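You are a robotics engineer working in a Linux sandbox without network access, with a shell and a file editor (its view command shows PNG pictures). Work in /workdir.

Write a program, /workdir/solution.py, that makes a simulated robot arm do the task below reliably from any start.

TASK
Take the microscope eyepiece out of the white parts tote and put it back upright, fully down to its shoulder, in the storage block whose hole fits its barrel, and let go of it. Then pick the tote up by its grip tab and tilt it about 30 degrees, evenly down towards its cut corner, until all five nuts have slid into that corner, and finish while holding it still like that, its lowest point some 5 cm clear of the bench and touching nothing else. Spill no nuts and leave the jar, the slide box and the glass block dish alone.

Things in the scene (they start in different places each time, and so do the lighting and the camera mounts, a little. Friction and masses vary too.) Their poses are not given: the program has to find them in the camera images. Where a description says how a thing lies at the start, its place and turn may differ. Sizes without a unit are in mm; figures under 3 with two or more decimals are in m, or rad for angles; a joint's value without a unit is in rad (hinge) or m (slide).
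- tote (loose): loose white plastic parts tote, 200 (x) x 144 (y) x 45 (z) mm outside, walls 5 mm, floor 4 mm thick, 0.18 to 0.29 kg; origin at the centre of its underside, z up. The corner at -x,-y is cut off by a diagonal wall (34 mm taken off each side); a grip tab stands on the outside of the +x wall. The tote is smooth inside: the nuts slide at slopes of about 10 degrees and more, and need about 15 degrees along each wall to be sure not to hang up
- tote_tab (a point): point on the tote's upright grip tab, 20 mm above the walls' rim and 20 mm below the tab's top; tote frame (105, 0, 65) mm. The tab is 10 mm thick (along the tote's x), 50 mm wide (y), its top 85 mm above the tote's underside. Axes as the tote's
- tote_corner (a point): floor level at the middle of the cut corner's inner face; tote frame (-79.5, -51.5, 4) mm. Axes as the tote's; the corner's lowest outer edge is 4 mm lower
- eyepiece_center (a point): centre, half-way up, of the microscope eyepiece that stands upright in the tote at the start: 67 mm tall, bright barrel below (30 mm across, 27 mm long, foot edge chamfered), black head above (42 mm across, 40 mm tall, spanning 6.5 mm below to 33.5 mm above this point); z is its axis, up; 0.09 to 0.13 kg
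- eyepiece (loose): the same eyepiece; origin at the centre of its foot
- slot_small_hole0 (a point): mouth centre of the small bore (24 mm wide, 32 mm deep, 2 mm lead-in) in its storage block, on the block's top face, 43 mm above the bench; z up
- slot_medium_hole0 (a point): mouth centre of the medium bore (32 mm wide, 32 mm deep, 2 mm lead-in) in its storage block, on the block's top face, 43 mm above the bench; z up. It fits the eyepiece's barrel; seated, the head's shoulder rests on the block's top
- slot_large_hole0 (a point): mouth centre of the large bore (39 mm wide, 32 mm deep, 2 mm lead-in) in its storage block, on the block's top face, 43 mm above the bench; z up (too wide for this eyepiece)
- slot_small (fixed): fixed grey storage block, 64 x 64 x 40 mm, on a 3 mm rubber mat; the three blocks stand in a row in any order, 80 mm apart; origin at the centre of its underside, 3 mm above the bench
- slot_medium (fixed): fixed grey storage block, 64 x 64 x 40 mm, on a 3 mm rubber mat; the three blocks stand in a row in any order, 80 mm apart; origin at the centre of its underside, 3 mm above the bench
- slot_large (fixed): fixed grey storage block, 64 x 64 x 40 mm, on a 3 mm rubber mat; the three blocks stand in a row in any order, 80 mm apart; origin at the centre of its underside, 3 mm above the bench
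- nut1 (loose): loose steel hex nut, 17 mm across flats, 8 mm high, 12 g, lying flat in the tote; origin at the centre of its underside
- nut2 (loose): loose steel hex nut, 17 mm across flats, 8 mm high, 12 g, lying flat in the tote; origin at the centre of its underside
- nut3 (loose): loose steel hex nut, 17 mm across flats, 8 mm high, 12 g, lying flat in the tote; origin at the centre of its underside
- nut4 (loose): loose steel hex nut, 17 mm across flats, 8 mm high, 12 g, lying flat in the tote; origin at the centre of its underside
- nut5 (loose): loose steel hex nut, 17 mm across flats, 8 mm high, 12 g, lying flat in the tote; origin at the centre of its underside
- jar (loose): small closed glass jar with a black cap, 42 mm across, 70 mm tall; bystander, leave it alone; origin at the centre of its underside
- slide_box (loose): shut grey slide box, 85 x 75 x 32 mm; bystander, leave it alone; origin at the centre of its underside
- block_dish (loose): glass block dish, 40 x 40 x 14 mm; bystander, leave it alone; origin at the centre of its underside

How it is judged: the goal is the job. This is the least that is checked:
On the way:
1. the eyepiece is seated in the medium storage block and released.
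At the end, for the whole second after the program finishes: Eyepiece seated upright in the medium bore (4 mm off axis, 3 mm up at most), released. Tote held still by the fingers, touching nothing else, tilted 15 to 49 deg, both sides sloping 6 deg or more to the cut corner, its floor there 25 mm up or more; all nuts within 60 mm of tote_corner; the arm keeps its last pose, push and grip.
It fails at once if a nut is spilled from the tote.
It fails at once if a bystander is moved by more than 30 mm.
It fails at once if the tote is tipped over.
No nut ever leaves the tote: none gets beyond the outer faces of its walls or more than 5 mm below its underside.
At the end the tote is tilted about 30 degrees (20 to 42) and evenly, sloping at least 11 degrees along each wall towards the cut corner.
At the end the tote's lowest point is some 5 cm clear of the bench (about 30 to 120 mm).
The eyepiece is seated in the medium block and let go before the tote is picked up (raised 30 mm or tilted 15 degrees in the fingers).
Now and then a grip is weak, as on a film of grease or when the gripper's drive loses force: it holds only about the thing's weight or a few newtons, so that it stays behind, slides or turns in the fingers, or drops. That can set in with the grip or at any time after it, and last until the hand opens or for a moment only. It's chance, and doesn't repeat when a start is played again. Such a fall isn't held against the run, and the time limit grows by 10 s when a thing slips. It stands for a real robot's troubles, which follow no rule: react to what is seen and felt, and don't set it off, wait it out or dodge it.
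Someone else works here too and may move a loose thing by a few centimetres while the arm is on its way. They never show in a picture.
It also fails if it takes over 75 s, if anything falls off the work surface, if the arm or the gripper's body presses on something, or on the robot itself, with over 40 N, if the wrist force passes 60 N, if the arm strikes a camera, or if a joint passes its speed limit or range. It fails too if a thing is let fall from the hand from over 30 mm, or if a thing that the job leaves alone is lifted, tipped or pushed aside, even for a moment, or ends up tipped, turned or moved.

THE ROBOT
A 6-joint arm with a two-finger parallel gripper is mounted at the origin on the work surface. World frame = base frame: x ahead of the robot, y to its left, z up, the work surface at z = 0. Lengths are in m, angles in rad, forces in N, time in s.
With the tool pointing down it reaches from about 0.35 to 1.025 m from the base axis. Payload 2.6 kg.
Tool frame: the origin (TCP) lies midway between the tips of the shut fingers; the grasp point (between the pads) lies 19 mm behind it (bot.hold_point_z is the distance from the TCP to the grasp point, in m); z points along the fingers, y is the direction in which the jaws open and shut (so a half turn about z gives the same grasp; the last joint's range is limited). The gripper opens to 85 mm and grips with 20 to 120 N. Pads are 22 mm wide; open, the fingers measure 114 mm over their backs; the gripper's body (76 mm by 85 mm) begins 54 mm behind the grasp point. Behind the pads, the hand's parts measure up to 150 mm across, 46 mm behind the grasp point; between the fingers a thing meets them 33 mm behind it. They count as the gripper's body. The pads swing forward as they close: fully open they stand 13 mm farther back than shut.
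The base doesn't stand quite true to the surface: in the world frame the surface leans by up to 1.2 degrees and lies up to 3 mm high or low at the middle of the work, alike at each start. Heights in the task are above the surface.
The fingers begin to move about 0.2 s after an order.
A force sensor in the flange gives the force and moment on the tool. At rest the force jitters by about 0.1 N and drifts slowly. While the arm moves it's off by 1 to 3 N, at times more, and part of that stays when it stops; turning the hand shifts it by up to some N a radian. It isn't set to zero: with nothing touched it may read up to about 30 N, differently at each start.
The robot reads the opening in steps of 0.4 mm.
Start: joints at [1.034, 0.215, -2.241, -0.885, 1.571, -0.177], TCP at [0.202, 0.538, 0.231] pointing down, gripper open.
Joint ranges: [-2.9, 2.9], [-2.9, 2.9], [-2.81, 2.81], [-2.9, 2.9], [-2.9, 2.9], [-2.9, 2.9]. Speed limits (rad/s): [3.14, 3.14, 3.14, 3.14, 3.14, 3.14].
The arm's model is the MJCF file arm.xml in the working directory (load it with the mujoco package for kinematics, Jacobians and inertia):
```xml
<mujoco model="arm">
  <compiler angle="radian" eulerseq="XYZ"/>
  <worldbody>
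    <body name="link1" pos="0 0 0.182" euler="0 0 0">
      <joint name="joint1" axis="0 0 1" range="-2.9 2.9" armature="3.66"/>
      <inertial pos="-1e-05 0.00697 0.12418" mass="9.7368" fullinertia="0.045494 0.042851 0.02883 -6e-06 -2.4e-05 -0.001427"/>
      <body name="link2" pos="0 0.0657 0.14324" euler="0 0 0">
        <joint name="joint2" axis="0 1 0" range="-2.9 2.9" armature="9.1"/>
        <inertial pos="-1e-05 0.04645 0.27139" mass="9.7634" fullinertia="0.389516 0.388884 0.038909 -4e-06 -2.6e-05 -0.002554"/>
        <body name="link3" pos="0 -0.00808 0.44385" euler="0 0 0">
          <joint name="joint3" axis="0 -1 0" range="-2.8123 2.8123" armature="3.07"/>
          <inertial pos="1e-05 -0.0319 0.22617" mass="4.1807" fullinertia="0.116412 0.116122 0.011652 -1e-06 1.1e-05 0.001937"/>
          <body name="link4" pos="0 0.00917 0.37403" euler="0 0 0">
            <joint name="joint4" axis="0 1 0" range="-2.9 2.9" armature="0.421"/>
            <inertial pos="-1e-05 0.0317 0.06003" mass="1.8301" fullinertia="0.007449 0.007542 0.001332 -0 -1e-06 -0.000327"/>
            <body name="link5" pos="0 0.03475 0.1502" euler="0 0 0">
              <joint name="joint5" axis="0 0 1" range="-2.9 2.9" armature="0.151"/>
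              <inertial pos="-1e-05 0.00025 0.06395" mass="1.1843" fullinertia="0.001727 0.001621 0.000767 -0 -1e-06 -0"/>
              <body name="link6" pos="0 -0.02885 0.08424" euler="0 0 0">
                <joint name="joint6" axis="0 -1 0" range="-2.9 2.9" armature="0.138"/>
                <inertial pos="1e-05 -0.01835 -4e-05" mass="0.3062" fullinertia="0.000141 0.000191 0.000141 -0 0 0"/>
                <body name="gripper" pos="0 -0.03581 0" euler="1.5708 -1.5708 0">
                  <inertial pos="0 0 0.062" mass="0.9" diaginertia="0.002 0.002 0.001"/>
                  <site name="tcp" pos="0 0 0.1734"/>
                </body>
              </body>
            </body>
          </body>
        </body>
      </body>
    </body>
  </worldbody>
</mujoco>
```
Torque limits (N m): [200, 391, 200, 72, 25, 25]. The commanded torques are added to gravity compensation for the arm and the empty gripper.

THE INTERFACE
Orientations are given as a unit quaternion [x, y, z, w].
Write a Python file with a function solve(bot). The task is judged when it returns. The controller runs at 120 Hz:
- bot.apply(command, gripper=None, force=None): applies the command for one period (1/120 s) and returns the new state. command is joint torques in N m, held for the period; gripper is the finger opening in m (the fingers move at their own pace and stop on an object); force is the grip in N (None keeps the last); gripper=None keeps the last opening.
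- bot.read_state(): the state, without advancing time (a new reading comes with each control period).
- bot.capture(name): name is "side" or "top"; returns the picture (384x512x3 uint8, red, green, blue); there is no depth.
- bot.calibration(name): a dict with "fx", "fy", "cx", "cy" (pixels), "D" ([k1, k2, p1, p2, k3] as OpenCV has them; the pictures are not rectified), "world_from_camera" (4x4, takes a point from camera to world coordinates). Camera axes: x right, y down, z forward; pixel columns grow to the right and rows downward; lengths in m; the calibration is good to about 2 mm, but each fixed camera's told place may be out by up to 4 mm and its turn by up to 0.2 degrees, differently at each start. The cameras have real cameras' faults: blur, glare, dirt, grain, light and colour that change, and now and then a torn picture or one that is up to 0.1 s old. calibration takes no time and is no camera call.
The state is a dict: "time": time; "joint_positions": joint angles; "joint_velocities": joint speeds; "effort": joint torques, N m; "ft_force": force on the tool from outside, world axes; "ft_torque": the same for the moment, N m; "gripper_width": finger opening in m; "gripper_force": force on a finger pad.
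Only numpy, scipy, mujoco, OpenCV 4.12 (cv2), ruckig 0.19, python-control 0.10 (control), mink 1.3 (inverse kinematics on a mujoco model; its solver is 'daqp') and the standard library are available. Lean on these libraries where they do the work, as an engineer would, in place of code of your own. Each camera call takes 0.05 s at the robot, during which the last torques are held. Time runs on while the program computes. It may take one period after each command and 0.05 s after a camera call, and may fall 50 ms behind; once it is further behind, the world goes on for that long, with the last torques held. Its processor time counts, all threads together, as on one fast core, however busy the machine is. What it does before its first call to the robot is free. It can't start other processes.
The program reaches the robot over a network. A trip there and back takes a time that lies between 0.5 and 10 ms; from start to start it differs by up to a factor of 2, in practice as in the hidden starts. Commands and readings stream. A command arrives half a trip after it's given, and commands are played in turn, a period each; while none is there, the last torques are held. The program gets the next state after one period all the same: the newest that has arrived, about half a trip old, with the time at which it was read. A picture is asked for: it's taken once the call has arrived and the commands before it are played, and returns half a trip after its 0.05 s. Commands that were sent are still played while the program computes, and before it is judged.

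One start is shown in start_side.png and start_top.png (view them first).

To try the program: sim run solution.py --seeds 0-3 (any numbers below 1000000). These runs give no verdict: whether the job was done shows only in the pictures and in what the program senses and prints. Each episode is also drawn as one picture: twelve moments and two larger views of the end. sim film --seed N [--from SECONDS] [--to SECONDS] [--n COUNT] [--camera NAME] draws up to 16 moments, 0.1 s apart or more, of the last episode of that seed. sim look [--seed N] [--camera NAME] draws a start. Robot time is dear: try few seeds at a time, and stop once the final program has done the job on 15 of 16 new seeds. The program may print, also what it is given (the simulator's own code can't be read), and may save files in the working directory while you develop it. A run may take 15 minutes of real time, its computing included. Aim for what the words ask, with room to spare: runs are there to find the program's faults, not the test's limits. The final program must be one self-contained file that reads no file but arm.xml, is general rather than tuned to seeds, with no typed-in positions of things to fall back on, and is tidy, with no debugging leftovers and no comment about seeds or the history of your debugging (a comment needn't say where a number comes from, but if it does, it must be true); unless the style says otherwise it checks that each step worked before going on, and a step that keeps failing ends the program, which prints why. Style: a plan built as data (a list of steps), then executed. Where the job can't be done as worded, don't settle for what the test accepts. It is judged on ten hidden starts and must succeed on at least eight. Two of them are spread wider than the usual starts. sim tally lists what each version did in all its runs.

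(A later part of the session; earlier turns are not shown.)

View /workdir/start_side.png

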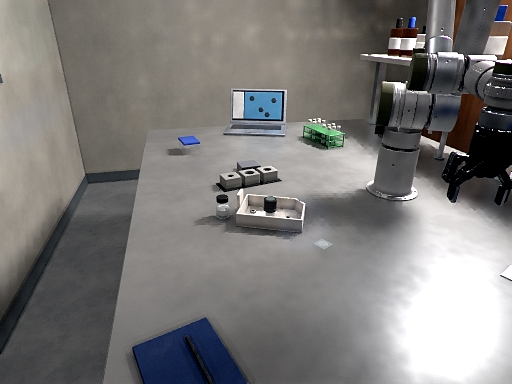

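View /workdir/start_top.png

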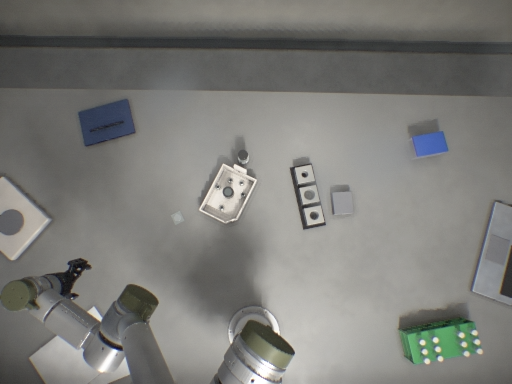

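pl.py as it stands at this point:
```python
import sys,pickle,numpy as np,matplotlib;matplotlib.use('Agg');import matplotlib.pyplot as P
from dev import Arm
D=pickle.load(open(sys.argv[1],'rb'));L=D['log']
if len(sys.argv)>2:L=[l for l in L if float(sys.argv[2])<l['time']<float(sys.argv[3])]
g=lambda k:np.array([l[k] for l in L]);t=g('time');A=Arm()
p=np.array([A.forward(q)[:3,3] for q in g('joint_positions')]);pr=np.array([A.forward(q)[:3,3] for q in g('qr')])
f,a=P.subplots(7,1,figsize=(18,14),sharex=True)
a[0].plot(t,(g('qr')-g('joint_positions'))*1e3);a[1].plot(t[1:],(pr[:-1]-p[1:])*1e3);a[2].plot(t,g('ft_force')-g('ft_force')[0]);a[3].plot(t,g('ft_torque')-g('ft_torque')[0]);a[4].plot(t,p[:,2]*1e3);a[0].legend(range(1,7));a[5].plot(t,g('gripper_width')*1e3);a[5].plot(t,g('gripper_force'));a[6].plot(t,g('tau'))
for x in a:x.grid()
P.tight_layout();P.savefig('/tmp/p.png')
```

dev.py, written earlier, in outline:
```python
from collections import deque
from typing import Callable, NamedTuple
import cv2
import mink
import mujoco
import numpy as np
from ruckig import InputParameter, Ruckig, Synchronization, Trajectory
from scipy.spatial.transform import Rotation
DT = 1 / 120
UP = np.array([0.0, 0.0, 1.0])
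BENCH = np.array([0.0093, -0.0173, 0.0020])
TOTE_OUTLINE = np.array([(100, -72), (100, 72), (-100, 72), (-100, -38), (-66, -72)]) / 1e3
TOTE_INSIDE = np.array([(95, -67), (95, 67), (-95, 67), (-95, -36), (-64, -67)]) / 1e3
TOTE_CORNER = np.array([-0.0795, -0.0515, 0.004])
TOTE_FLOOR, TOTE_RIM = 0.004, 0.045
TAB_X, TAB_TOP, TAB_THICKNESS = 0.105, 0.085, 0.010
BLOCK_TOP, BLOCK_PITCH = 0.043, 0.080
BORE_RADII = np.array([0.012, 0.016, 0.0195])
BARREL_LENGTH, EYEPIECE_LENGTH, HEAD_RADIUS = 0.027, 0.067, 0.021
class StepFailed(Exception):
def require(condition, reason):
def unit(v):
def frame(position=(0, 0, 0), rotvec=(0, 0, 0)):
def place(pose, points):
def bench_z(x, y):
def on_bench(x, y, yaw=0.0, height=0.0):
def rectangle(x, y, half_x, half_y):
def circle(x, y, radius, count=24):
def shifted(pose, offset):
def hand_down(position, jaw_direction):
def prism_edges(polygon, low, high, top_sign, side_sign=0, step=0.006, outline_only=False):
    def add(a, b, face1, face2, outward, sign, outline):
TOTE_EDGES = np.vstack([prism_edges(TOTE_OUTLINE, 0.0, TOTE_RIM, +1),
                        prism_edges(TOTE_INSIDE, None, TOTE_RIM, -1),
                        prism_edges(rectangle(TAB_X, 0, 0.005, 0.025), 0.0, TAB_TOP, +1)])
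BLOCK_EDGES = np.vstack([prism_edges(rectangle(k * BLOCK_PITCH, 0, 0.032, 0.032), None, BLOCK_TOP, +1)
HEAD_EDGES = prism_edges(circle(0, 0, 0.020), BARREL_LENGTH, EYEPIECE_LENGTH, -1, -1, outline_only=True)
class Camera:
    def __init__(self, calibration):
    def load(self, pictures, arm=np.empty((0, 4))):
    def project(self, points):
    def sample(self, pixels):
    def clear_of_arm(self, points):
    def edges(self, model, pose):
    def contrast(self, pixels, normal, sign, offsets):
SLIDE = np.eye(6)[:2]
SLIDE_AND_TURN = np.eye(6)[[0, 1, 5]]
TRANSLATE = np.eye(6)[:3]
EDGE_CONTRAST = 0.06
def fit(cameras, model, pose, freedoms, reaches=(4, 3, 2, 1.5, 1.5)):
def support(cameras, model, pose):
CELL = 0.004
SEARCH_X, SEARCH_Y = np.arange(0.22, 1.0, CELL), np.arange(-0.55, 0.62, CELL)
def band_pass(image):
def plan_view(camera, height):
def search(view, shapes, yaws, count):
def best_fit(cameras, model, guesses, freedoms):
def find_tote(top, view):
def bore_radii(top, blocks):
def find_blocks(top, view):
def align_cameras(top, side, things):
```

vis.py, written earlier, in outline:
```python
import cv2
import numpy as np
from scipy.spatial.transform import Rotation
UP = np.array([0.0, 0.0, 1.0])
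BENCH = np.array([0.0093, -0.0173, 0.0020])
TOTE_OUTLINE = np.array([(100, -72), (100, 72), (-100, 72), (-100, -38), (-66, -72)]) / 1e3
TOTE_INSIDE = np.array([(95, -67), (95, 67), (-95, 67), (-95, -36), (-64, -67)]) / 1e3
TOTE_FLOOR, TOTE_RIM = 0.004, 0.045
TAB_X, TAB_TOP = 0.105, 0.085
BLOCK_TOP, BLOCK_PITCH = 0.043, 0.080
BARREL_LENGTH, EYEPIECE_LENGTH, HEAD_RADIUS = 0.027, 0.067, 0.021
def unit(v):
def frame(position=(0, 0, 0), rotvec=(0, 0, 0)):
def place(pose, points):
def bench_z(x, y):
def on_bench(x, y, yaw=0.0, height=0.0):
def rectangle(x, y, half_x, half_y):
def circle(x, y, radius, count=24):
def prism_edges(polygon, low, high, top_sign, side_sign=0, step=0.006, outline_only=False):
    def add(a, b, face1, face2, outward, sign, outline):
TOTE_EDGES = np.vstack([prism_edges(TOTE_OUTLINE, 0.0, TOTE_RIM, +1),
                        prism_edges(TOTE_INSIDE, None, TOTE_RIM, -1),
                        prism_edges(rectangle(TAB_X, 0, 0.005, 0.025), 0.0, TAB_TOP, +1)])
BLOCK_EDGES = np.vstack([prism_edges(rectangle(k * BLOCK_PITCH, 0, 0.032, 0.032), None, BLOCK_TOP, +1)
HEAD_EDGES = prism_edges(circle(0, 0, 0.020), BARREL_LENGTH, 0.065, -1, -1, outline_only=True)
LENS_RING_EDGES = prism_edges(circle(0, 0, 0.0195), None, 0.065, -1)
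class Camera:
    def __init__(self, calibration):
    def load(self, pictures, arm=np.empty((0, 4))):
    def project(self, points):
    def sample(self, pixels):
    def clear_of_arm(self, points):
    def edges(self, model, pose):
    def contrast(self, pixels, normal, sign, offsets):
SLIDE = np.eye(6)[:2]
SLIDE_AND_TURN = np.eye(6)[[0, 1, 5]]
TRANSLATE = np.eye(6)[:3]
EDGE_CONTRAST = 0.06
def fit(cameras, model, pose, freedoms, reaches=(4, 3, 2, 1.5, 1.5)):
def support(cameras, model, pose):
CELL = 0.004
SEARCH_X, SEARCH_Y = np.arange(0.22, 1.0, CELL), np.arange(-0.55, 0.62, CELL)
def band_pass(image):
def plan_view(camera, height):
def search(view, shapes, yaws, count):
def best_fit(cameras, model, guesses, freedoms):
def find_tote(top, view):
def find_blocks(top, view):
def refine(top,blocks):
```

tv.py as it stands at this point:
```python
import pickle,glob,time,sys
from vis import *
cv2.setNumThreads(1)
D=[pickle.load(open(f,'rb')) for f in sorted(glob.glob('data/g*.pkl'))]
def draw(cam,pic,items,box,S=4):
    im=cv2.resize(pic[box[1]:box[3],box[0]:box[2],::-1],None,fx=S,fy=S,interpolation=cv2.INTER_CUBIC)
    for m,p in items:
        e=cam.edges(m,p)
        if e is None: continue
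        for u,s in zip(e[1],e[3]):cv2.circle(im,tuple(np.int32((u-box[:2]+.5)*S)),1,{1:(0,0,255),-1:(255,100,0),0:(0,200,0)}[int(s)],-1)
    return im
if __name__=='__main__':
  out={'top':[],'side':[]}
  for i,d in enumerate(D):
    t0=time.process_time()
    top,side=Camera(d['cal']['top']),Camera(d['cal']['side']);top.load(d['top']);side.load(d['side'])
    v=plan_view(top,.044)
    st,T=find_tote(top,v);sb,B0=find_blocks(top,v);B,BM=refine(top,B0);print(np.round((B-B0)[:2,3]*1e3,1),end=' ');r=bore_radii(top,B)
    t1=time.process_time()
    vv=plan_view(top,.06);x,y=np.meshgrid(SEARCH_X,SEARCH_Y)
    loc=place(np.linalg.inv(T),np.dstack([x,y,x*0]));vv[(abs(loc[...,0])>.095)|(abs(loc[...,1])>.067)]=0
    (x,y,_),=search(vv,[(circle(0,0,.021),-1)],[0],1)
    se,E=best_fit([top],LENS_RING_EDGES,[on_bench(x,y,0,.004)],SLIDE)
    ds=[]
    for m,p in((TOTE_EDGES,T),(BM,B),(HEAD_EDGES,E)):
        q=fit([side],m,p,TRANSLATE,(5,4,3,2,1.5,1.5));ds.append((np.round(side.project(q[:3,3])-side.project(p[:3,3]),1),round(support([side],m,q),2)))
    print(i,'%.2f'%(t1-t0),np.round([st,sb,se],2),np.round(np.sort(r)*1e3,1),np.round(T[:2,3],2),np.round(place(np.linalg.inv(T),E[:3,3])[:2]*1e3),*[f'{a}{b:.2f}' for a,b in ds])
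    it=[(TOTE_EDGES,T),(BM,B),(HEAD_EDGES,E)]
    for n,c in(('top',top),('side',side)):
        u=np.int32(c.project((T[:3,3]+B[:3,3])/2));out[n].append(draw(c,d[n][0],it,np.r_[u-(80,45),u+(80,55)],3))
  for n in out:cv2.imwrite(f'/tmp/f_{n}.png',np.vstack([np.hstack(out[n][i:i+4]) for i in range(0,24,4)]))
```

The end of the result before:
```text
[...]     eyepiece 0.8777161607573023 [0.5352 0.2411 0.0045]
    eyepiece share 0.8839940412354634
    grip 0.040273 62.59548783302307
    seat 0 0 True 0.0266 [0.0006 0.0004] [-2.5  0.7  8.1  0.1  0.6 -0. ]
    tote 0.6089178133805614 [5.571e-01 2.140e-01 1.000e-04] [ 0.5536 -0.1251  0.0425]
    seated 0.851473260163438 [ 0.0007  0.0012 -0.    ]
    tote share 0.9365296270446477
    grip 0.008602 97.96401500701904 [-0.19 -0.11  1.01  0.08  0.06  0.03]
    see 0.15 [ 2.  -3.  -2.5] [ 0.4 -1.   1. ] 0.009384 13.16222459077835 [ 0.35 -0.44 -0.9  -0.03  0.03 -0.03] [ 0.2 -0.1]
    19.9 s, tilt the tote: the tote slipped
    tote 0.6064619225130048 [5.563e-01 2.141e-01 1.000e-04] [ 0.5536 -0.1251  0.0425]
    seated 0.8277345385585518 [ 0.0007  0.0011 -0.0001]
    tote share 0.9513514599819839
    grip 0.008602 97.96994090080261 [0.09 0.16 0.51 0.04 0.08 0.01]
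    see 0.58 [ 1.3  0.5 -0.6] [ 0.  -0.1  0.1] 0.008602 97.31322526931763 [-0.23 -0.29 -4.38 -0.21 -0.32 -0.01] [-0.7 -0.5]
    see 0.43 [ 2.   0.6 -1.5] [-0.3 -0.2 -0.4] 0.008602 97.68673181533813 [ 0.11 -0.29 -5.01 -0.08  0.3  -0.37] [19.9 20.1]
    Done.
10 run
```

```bash
cd /workdir; python pl.py data/r8214912194.pkl 18 26; cp /tmp/p.png /tmp/p1.png; python pl.py data/r8327021254.pkl 17 22;  cp /tmp/p.png /tmp/p2.png; cat > shots.py <<'E'
import sys,pickle,cv2,numpy as np
rows=[]
for f in sys.argv[1:]:
    D=pickle.load(open(f'data/{f}.pkl','rb'));G={}
    for n,k,im in D['ims']:G.setdefault(k,{}).setdefault(n,[]).append(im)
    ks=[k for k in G if 'top' in G[k]][1:][-4:]
    for n,b in(('top',(170,110,330,250)),('side',(170,130,330,270))):
        r=[cv2.resize(np.uint8(np.median(G[k][n],0))[b[1]:b[3],b[0]:b[2],::-1],None,fx=3,fy=3,interpolation=cv2.INTER_CUBIC) for k in ks]
        rows.append(np.hstack(r+[0*r[0]]*(4-len(r))))
cv2.imwrite('/tmp/c.png',np.vstack(rows))
E
python shots.py r8214912194 r8289016398
```

View /tmp/p1.png

View /tmp/p2.png

View /tmp/c.png

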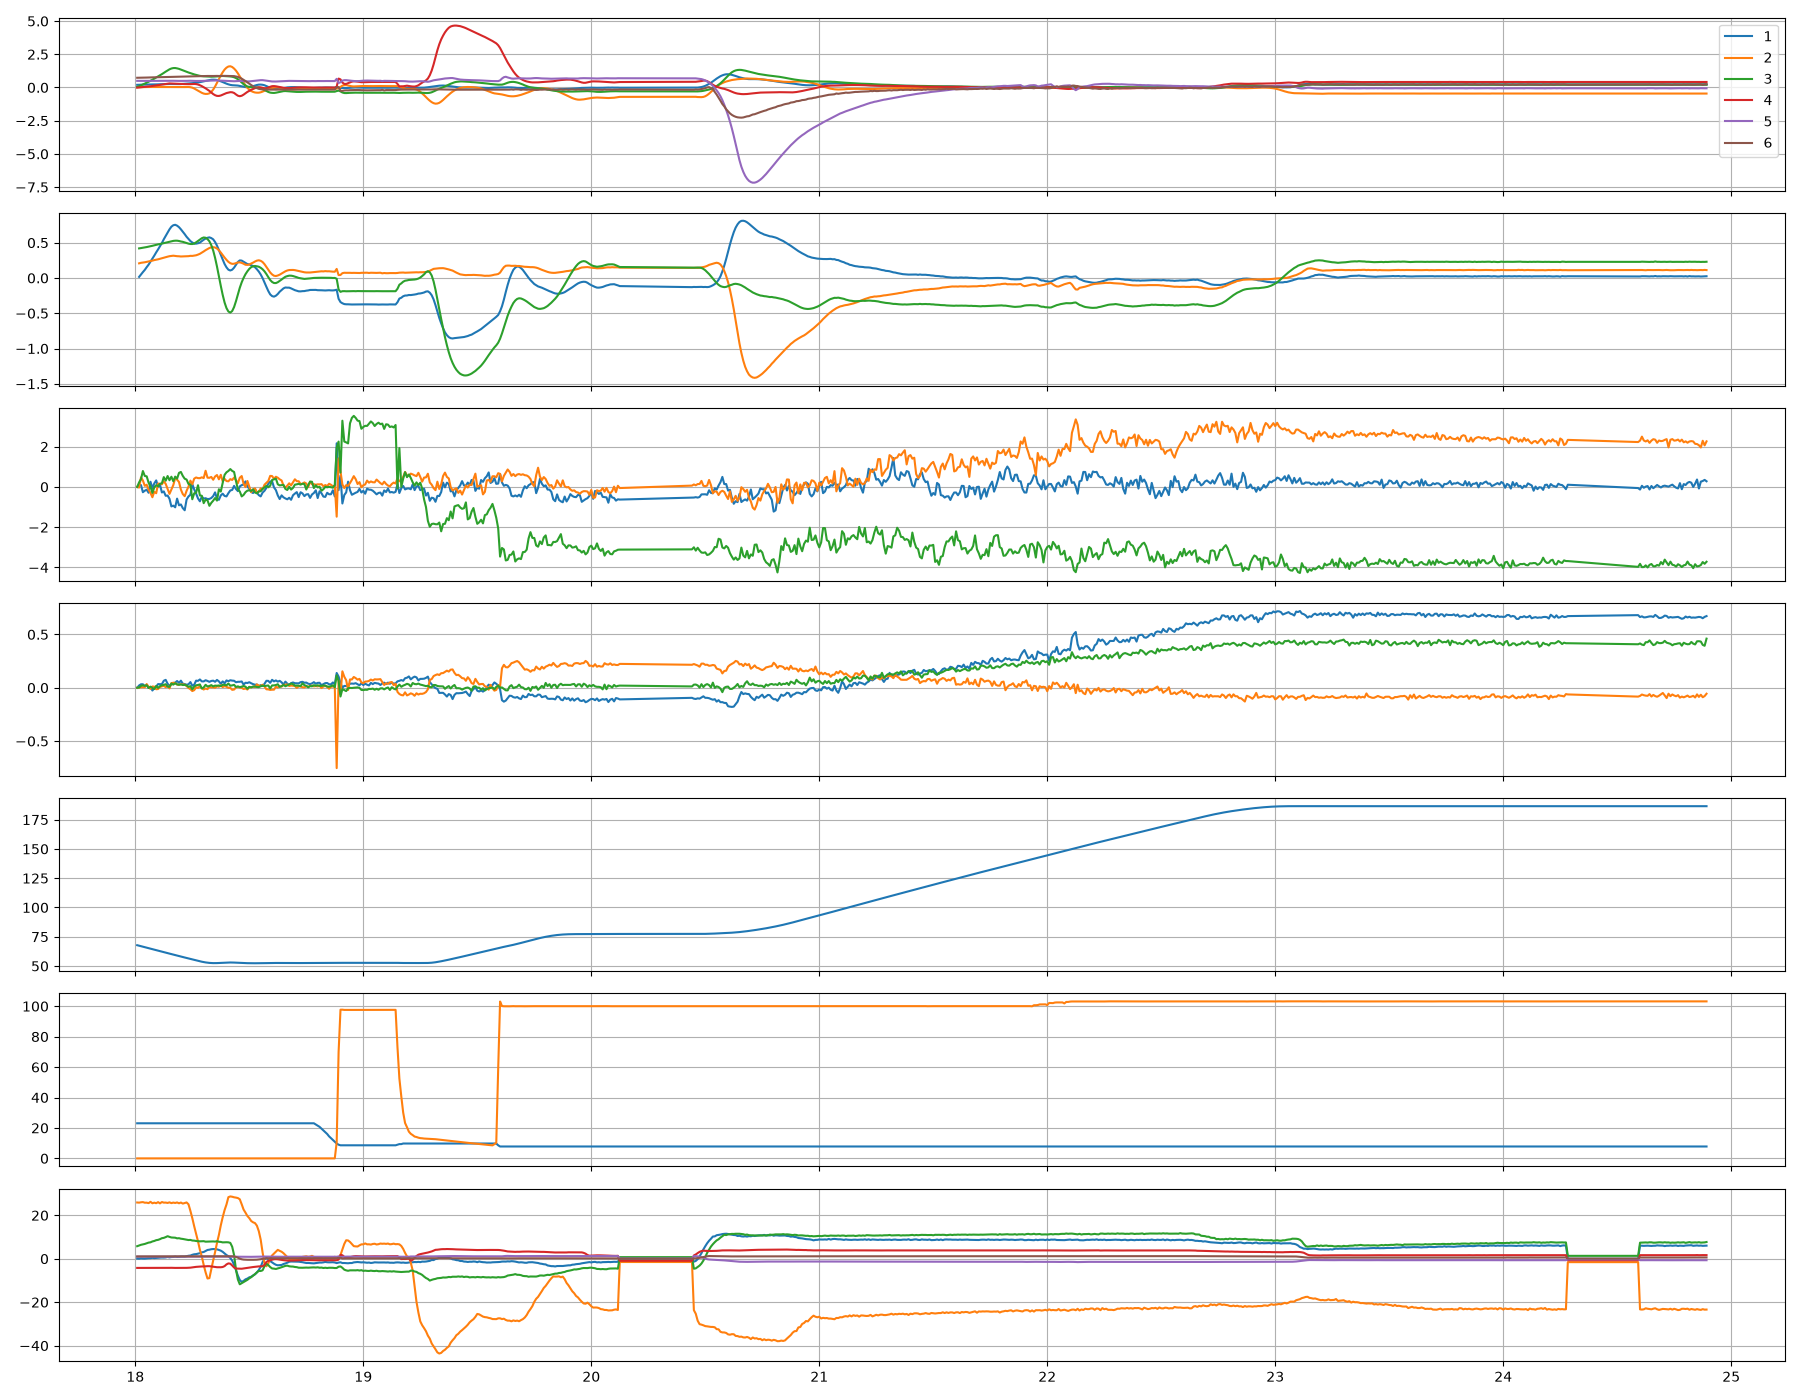

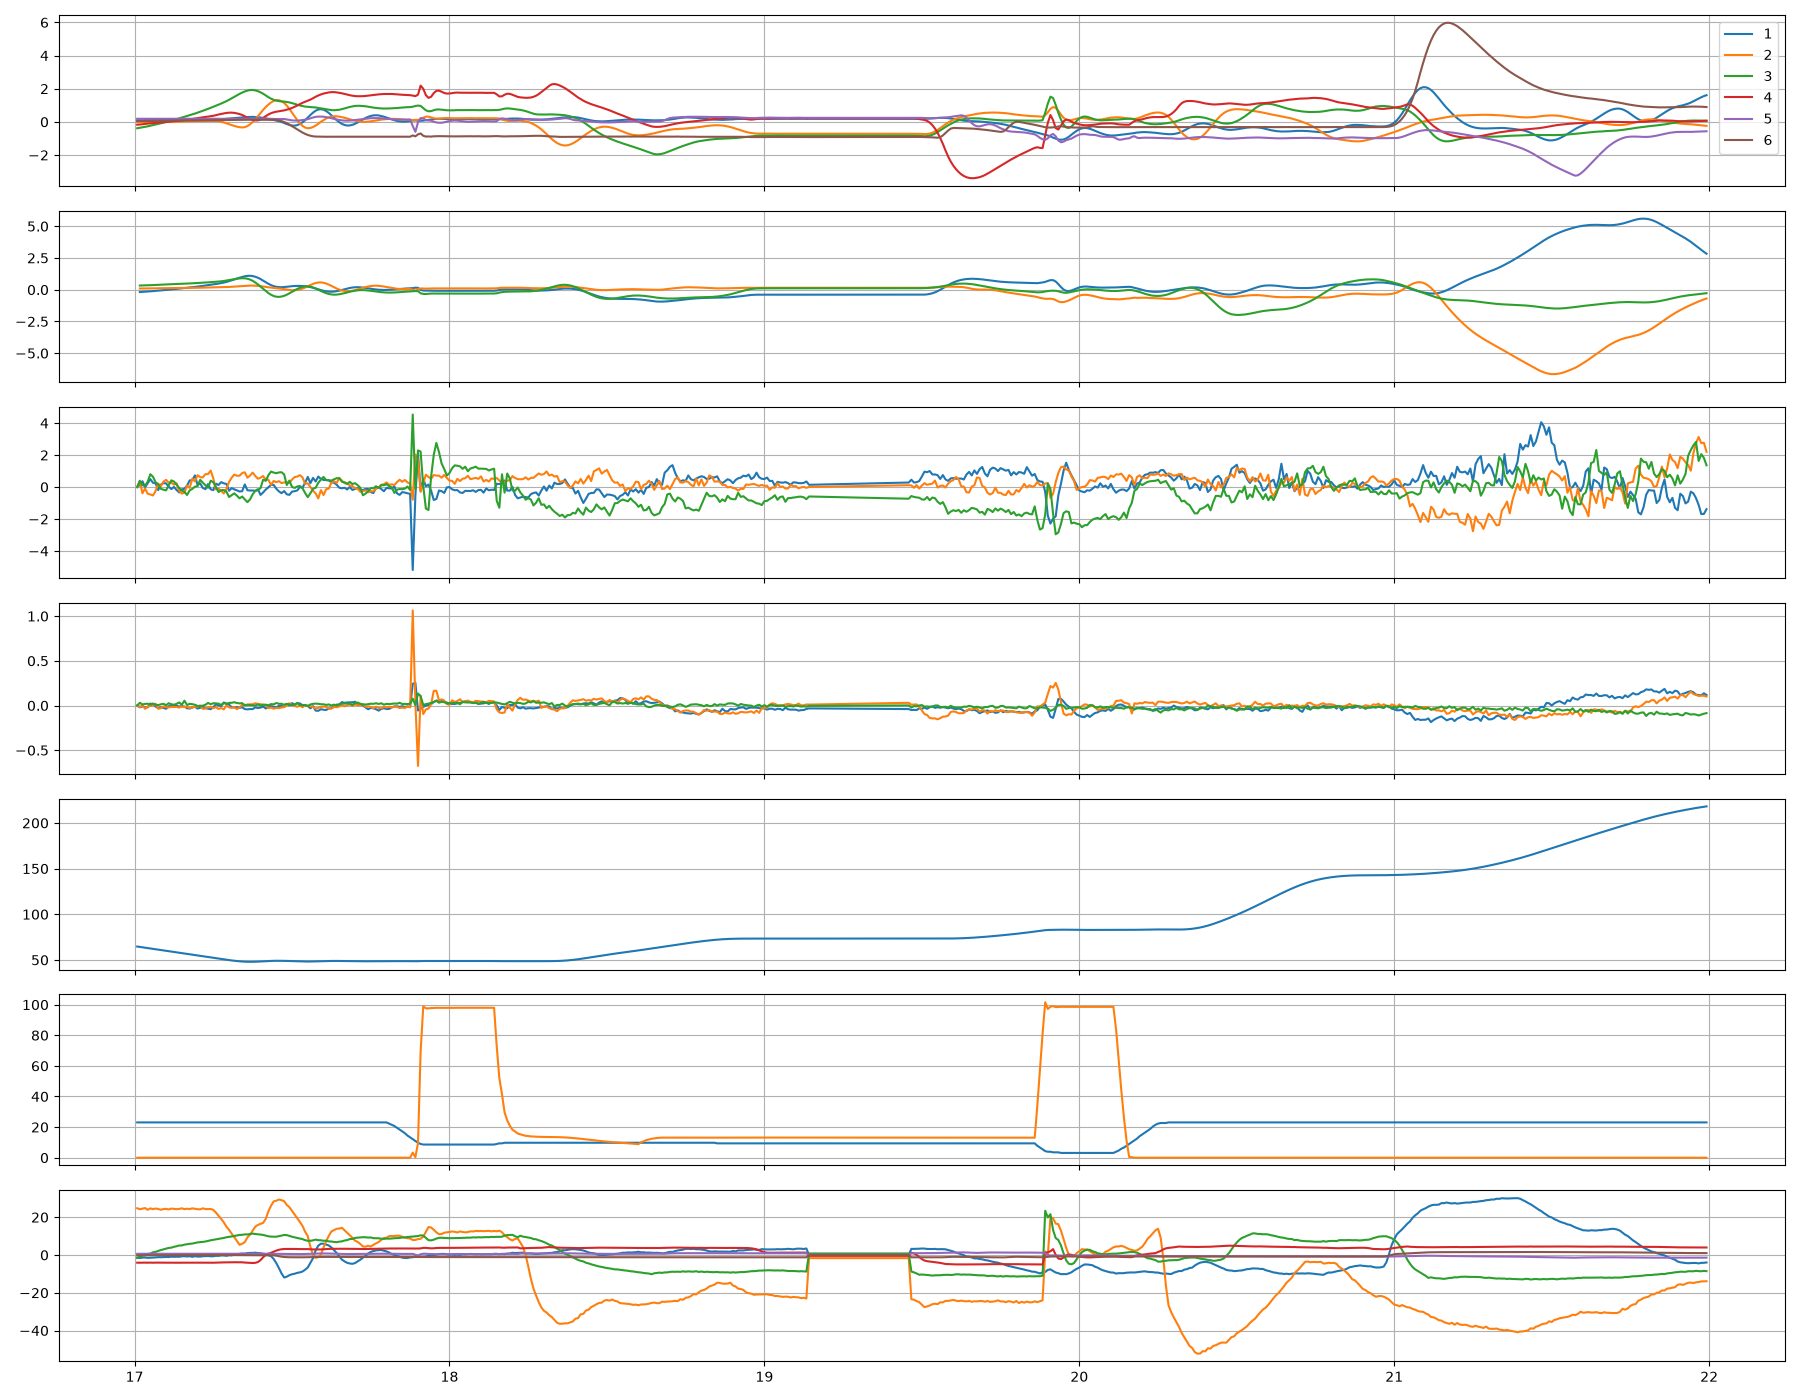

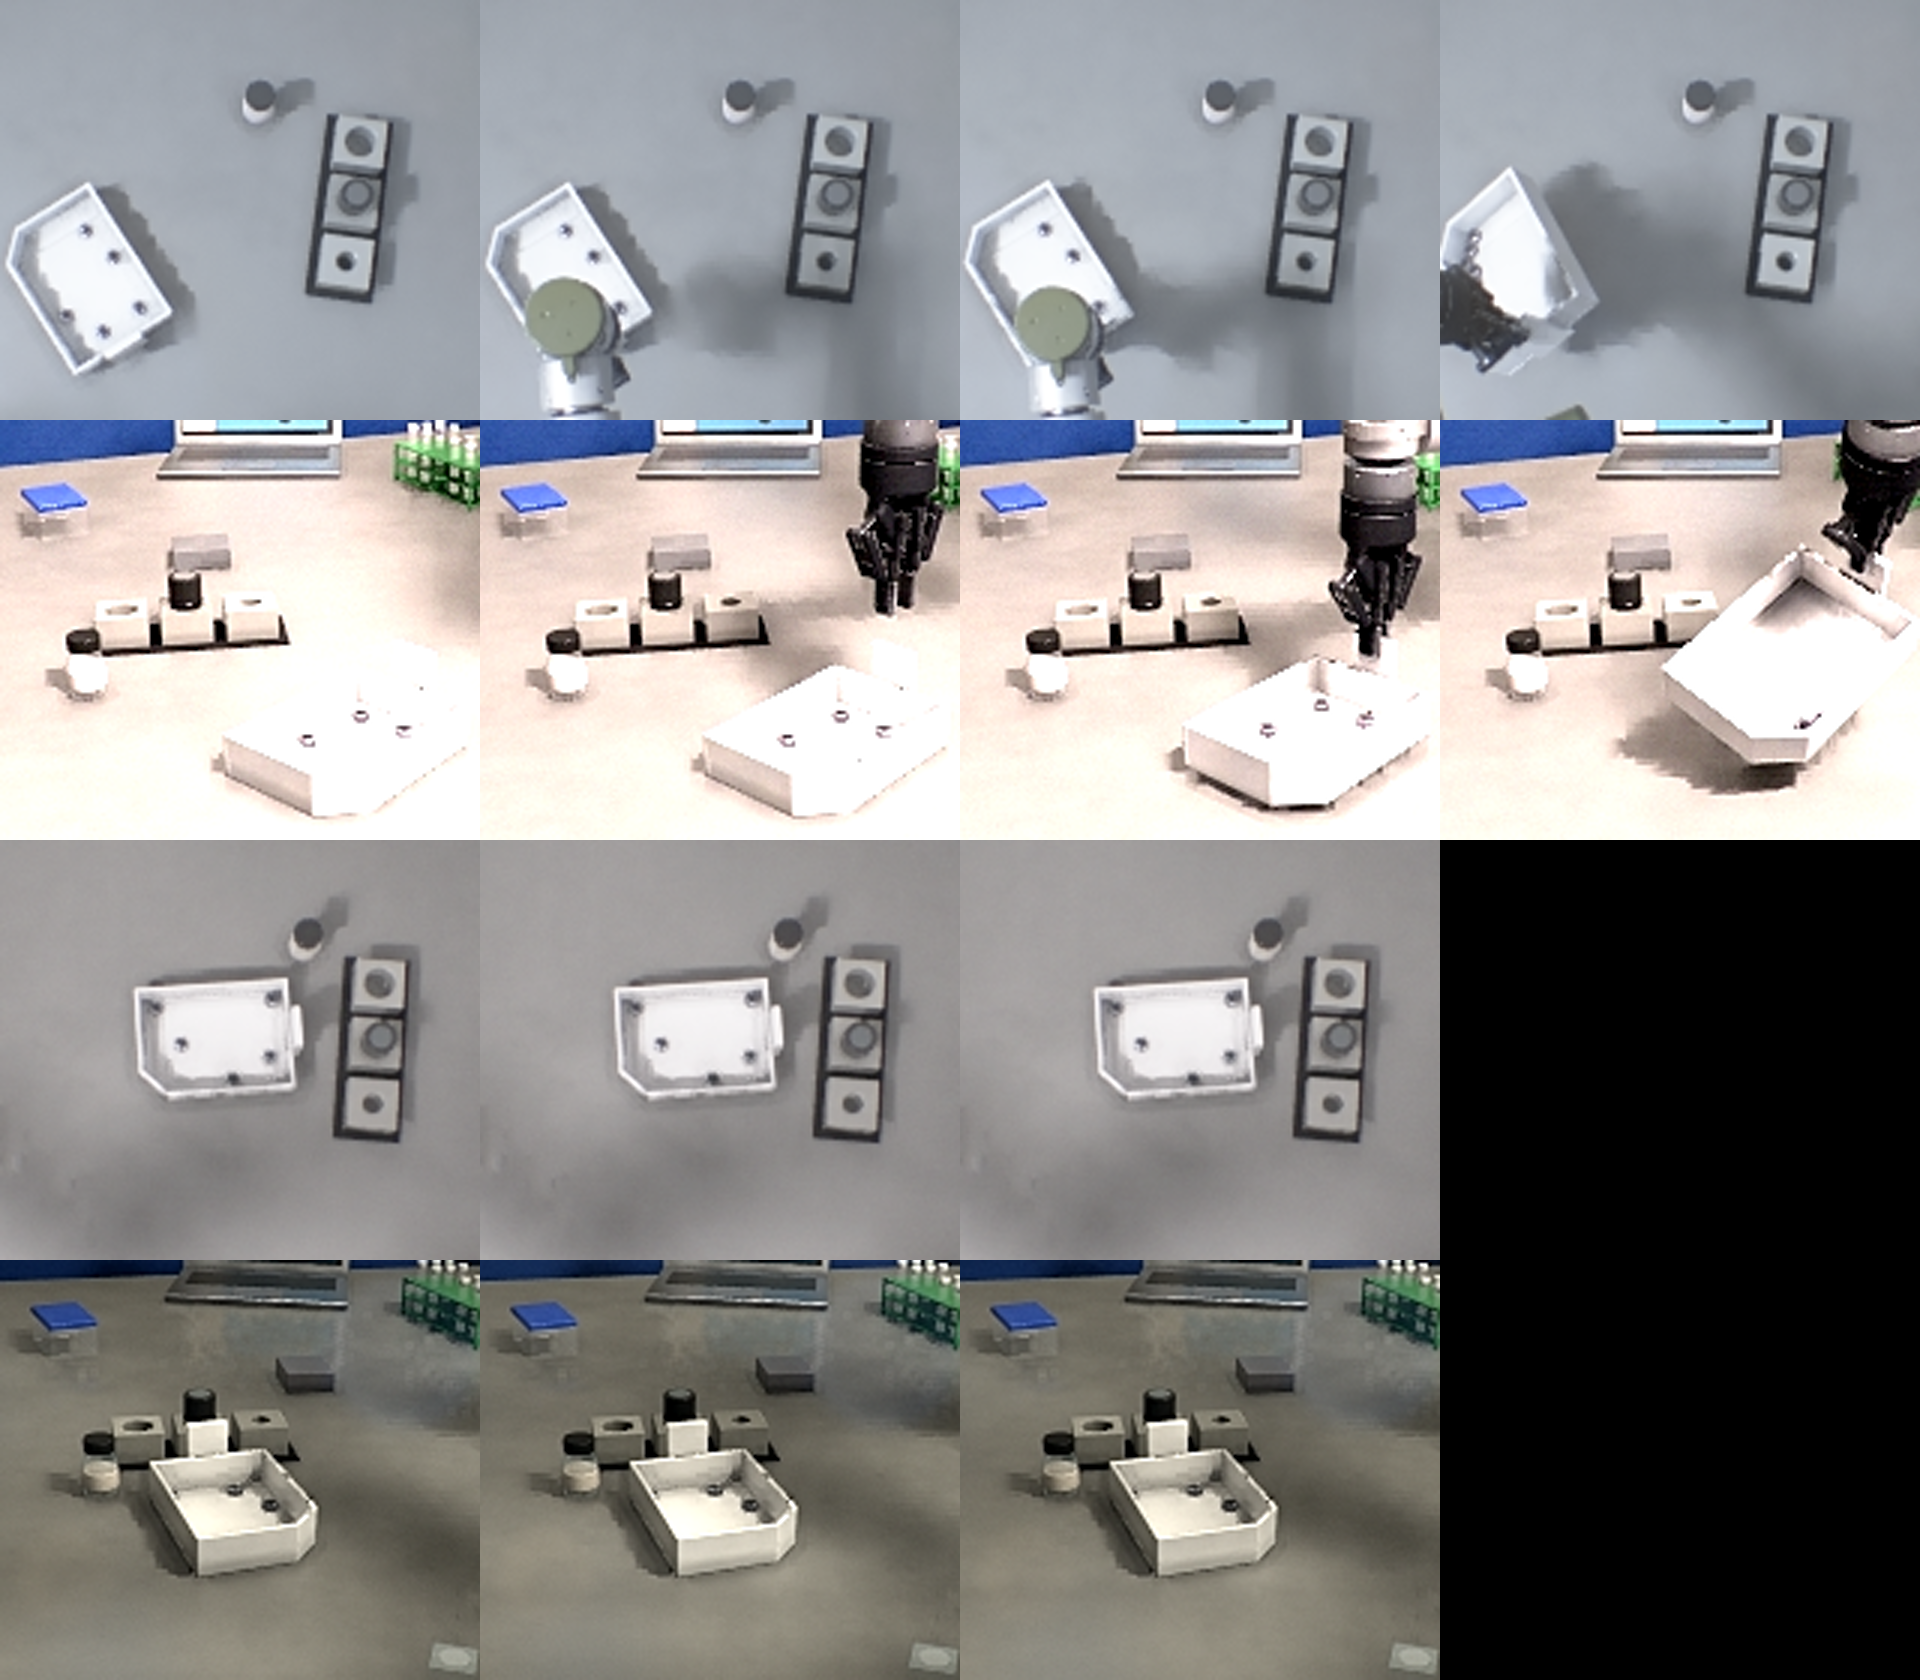

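```bash
cd /workdir; python pl.py data/r8278079084.pkl 3 12; cat > t4.py <<'E'
import pickle,glob,sys
from dev import *
from tv import draw
class RB:
    """replays a record up to a chosen look"""
    def __init__(s,f):
        s.D=pickle.load(open(f,'rb'));s.G={}
        for n,k,im in s.D['ims']:s.G.setdefault(k,{}).setdefault(n,[]).append(im)
        s.ks=list(s.G);s.k=s.ks[0];s.i=0
    def read_state(s):return s.D['log'][s.k-1]
    def apply(s,*a):return s.read_state()
    def calibration(s,n):return s.D['cal'][n]
    def capture(s,n):s.i+=1;L=s.G[s.k][n];return L[s.i%len(L)]
def setup(f):
    b=RB(f);j=Job(b);survey(j)
    return b,j
if __name__=='__main__':
  o=[]
  for f in sorted(glob.glob('data/r*.pkl'))[:13]:
    b,j=setup(f)
    if b.D['log'][-1]['gripper_force']<50:continue
    L=b.D['log'];k=max(i for i in range(1,len(L)) if L[i]['gripper_force']>50 and L[i-8]['gripper_width']>.012)
    b.k=[x for x in b.ks if x<k][-2];j.look();j.arm.home=j.arm.joints
    T=fit([j.top],TOTE_EDGES,j.tote.pose,SLIDE_AND_TURN)
    H=np.linalg.inv(j.arm.forward(L[k]['joint_positions']))@T
    b.k=b.ks[-1];j.look();P=j.arm.pose@H;P=fit(j.cameras,TOTE_EDGES,P,TRANSLATE)
    o.append(np.hstack([draw(c,b.G[b.k][n][0],[(TOTE_EDGES,P)],np.r_[(u:=np.int32(c.project(P[:3,3])))-(52,60),u+(52,45)],3) for n,c in(('top',j.top),('side',j.side))]))
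  o+=[0*o[0]]*(-len(o)%3);cv2.imwrite('/tmp/c.png',np.vstack([np.hstack(o[i:i+3]) for i in range(0,len(o),3)]))
E
sed -i 's/^from vis import/from dev import/' tv.py; python t4.py >/dev/null
```

View /tmp/p.png

View /tmp/c.png

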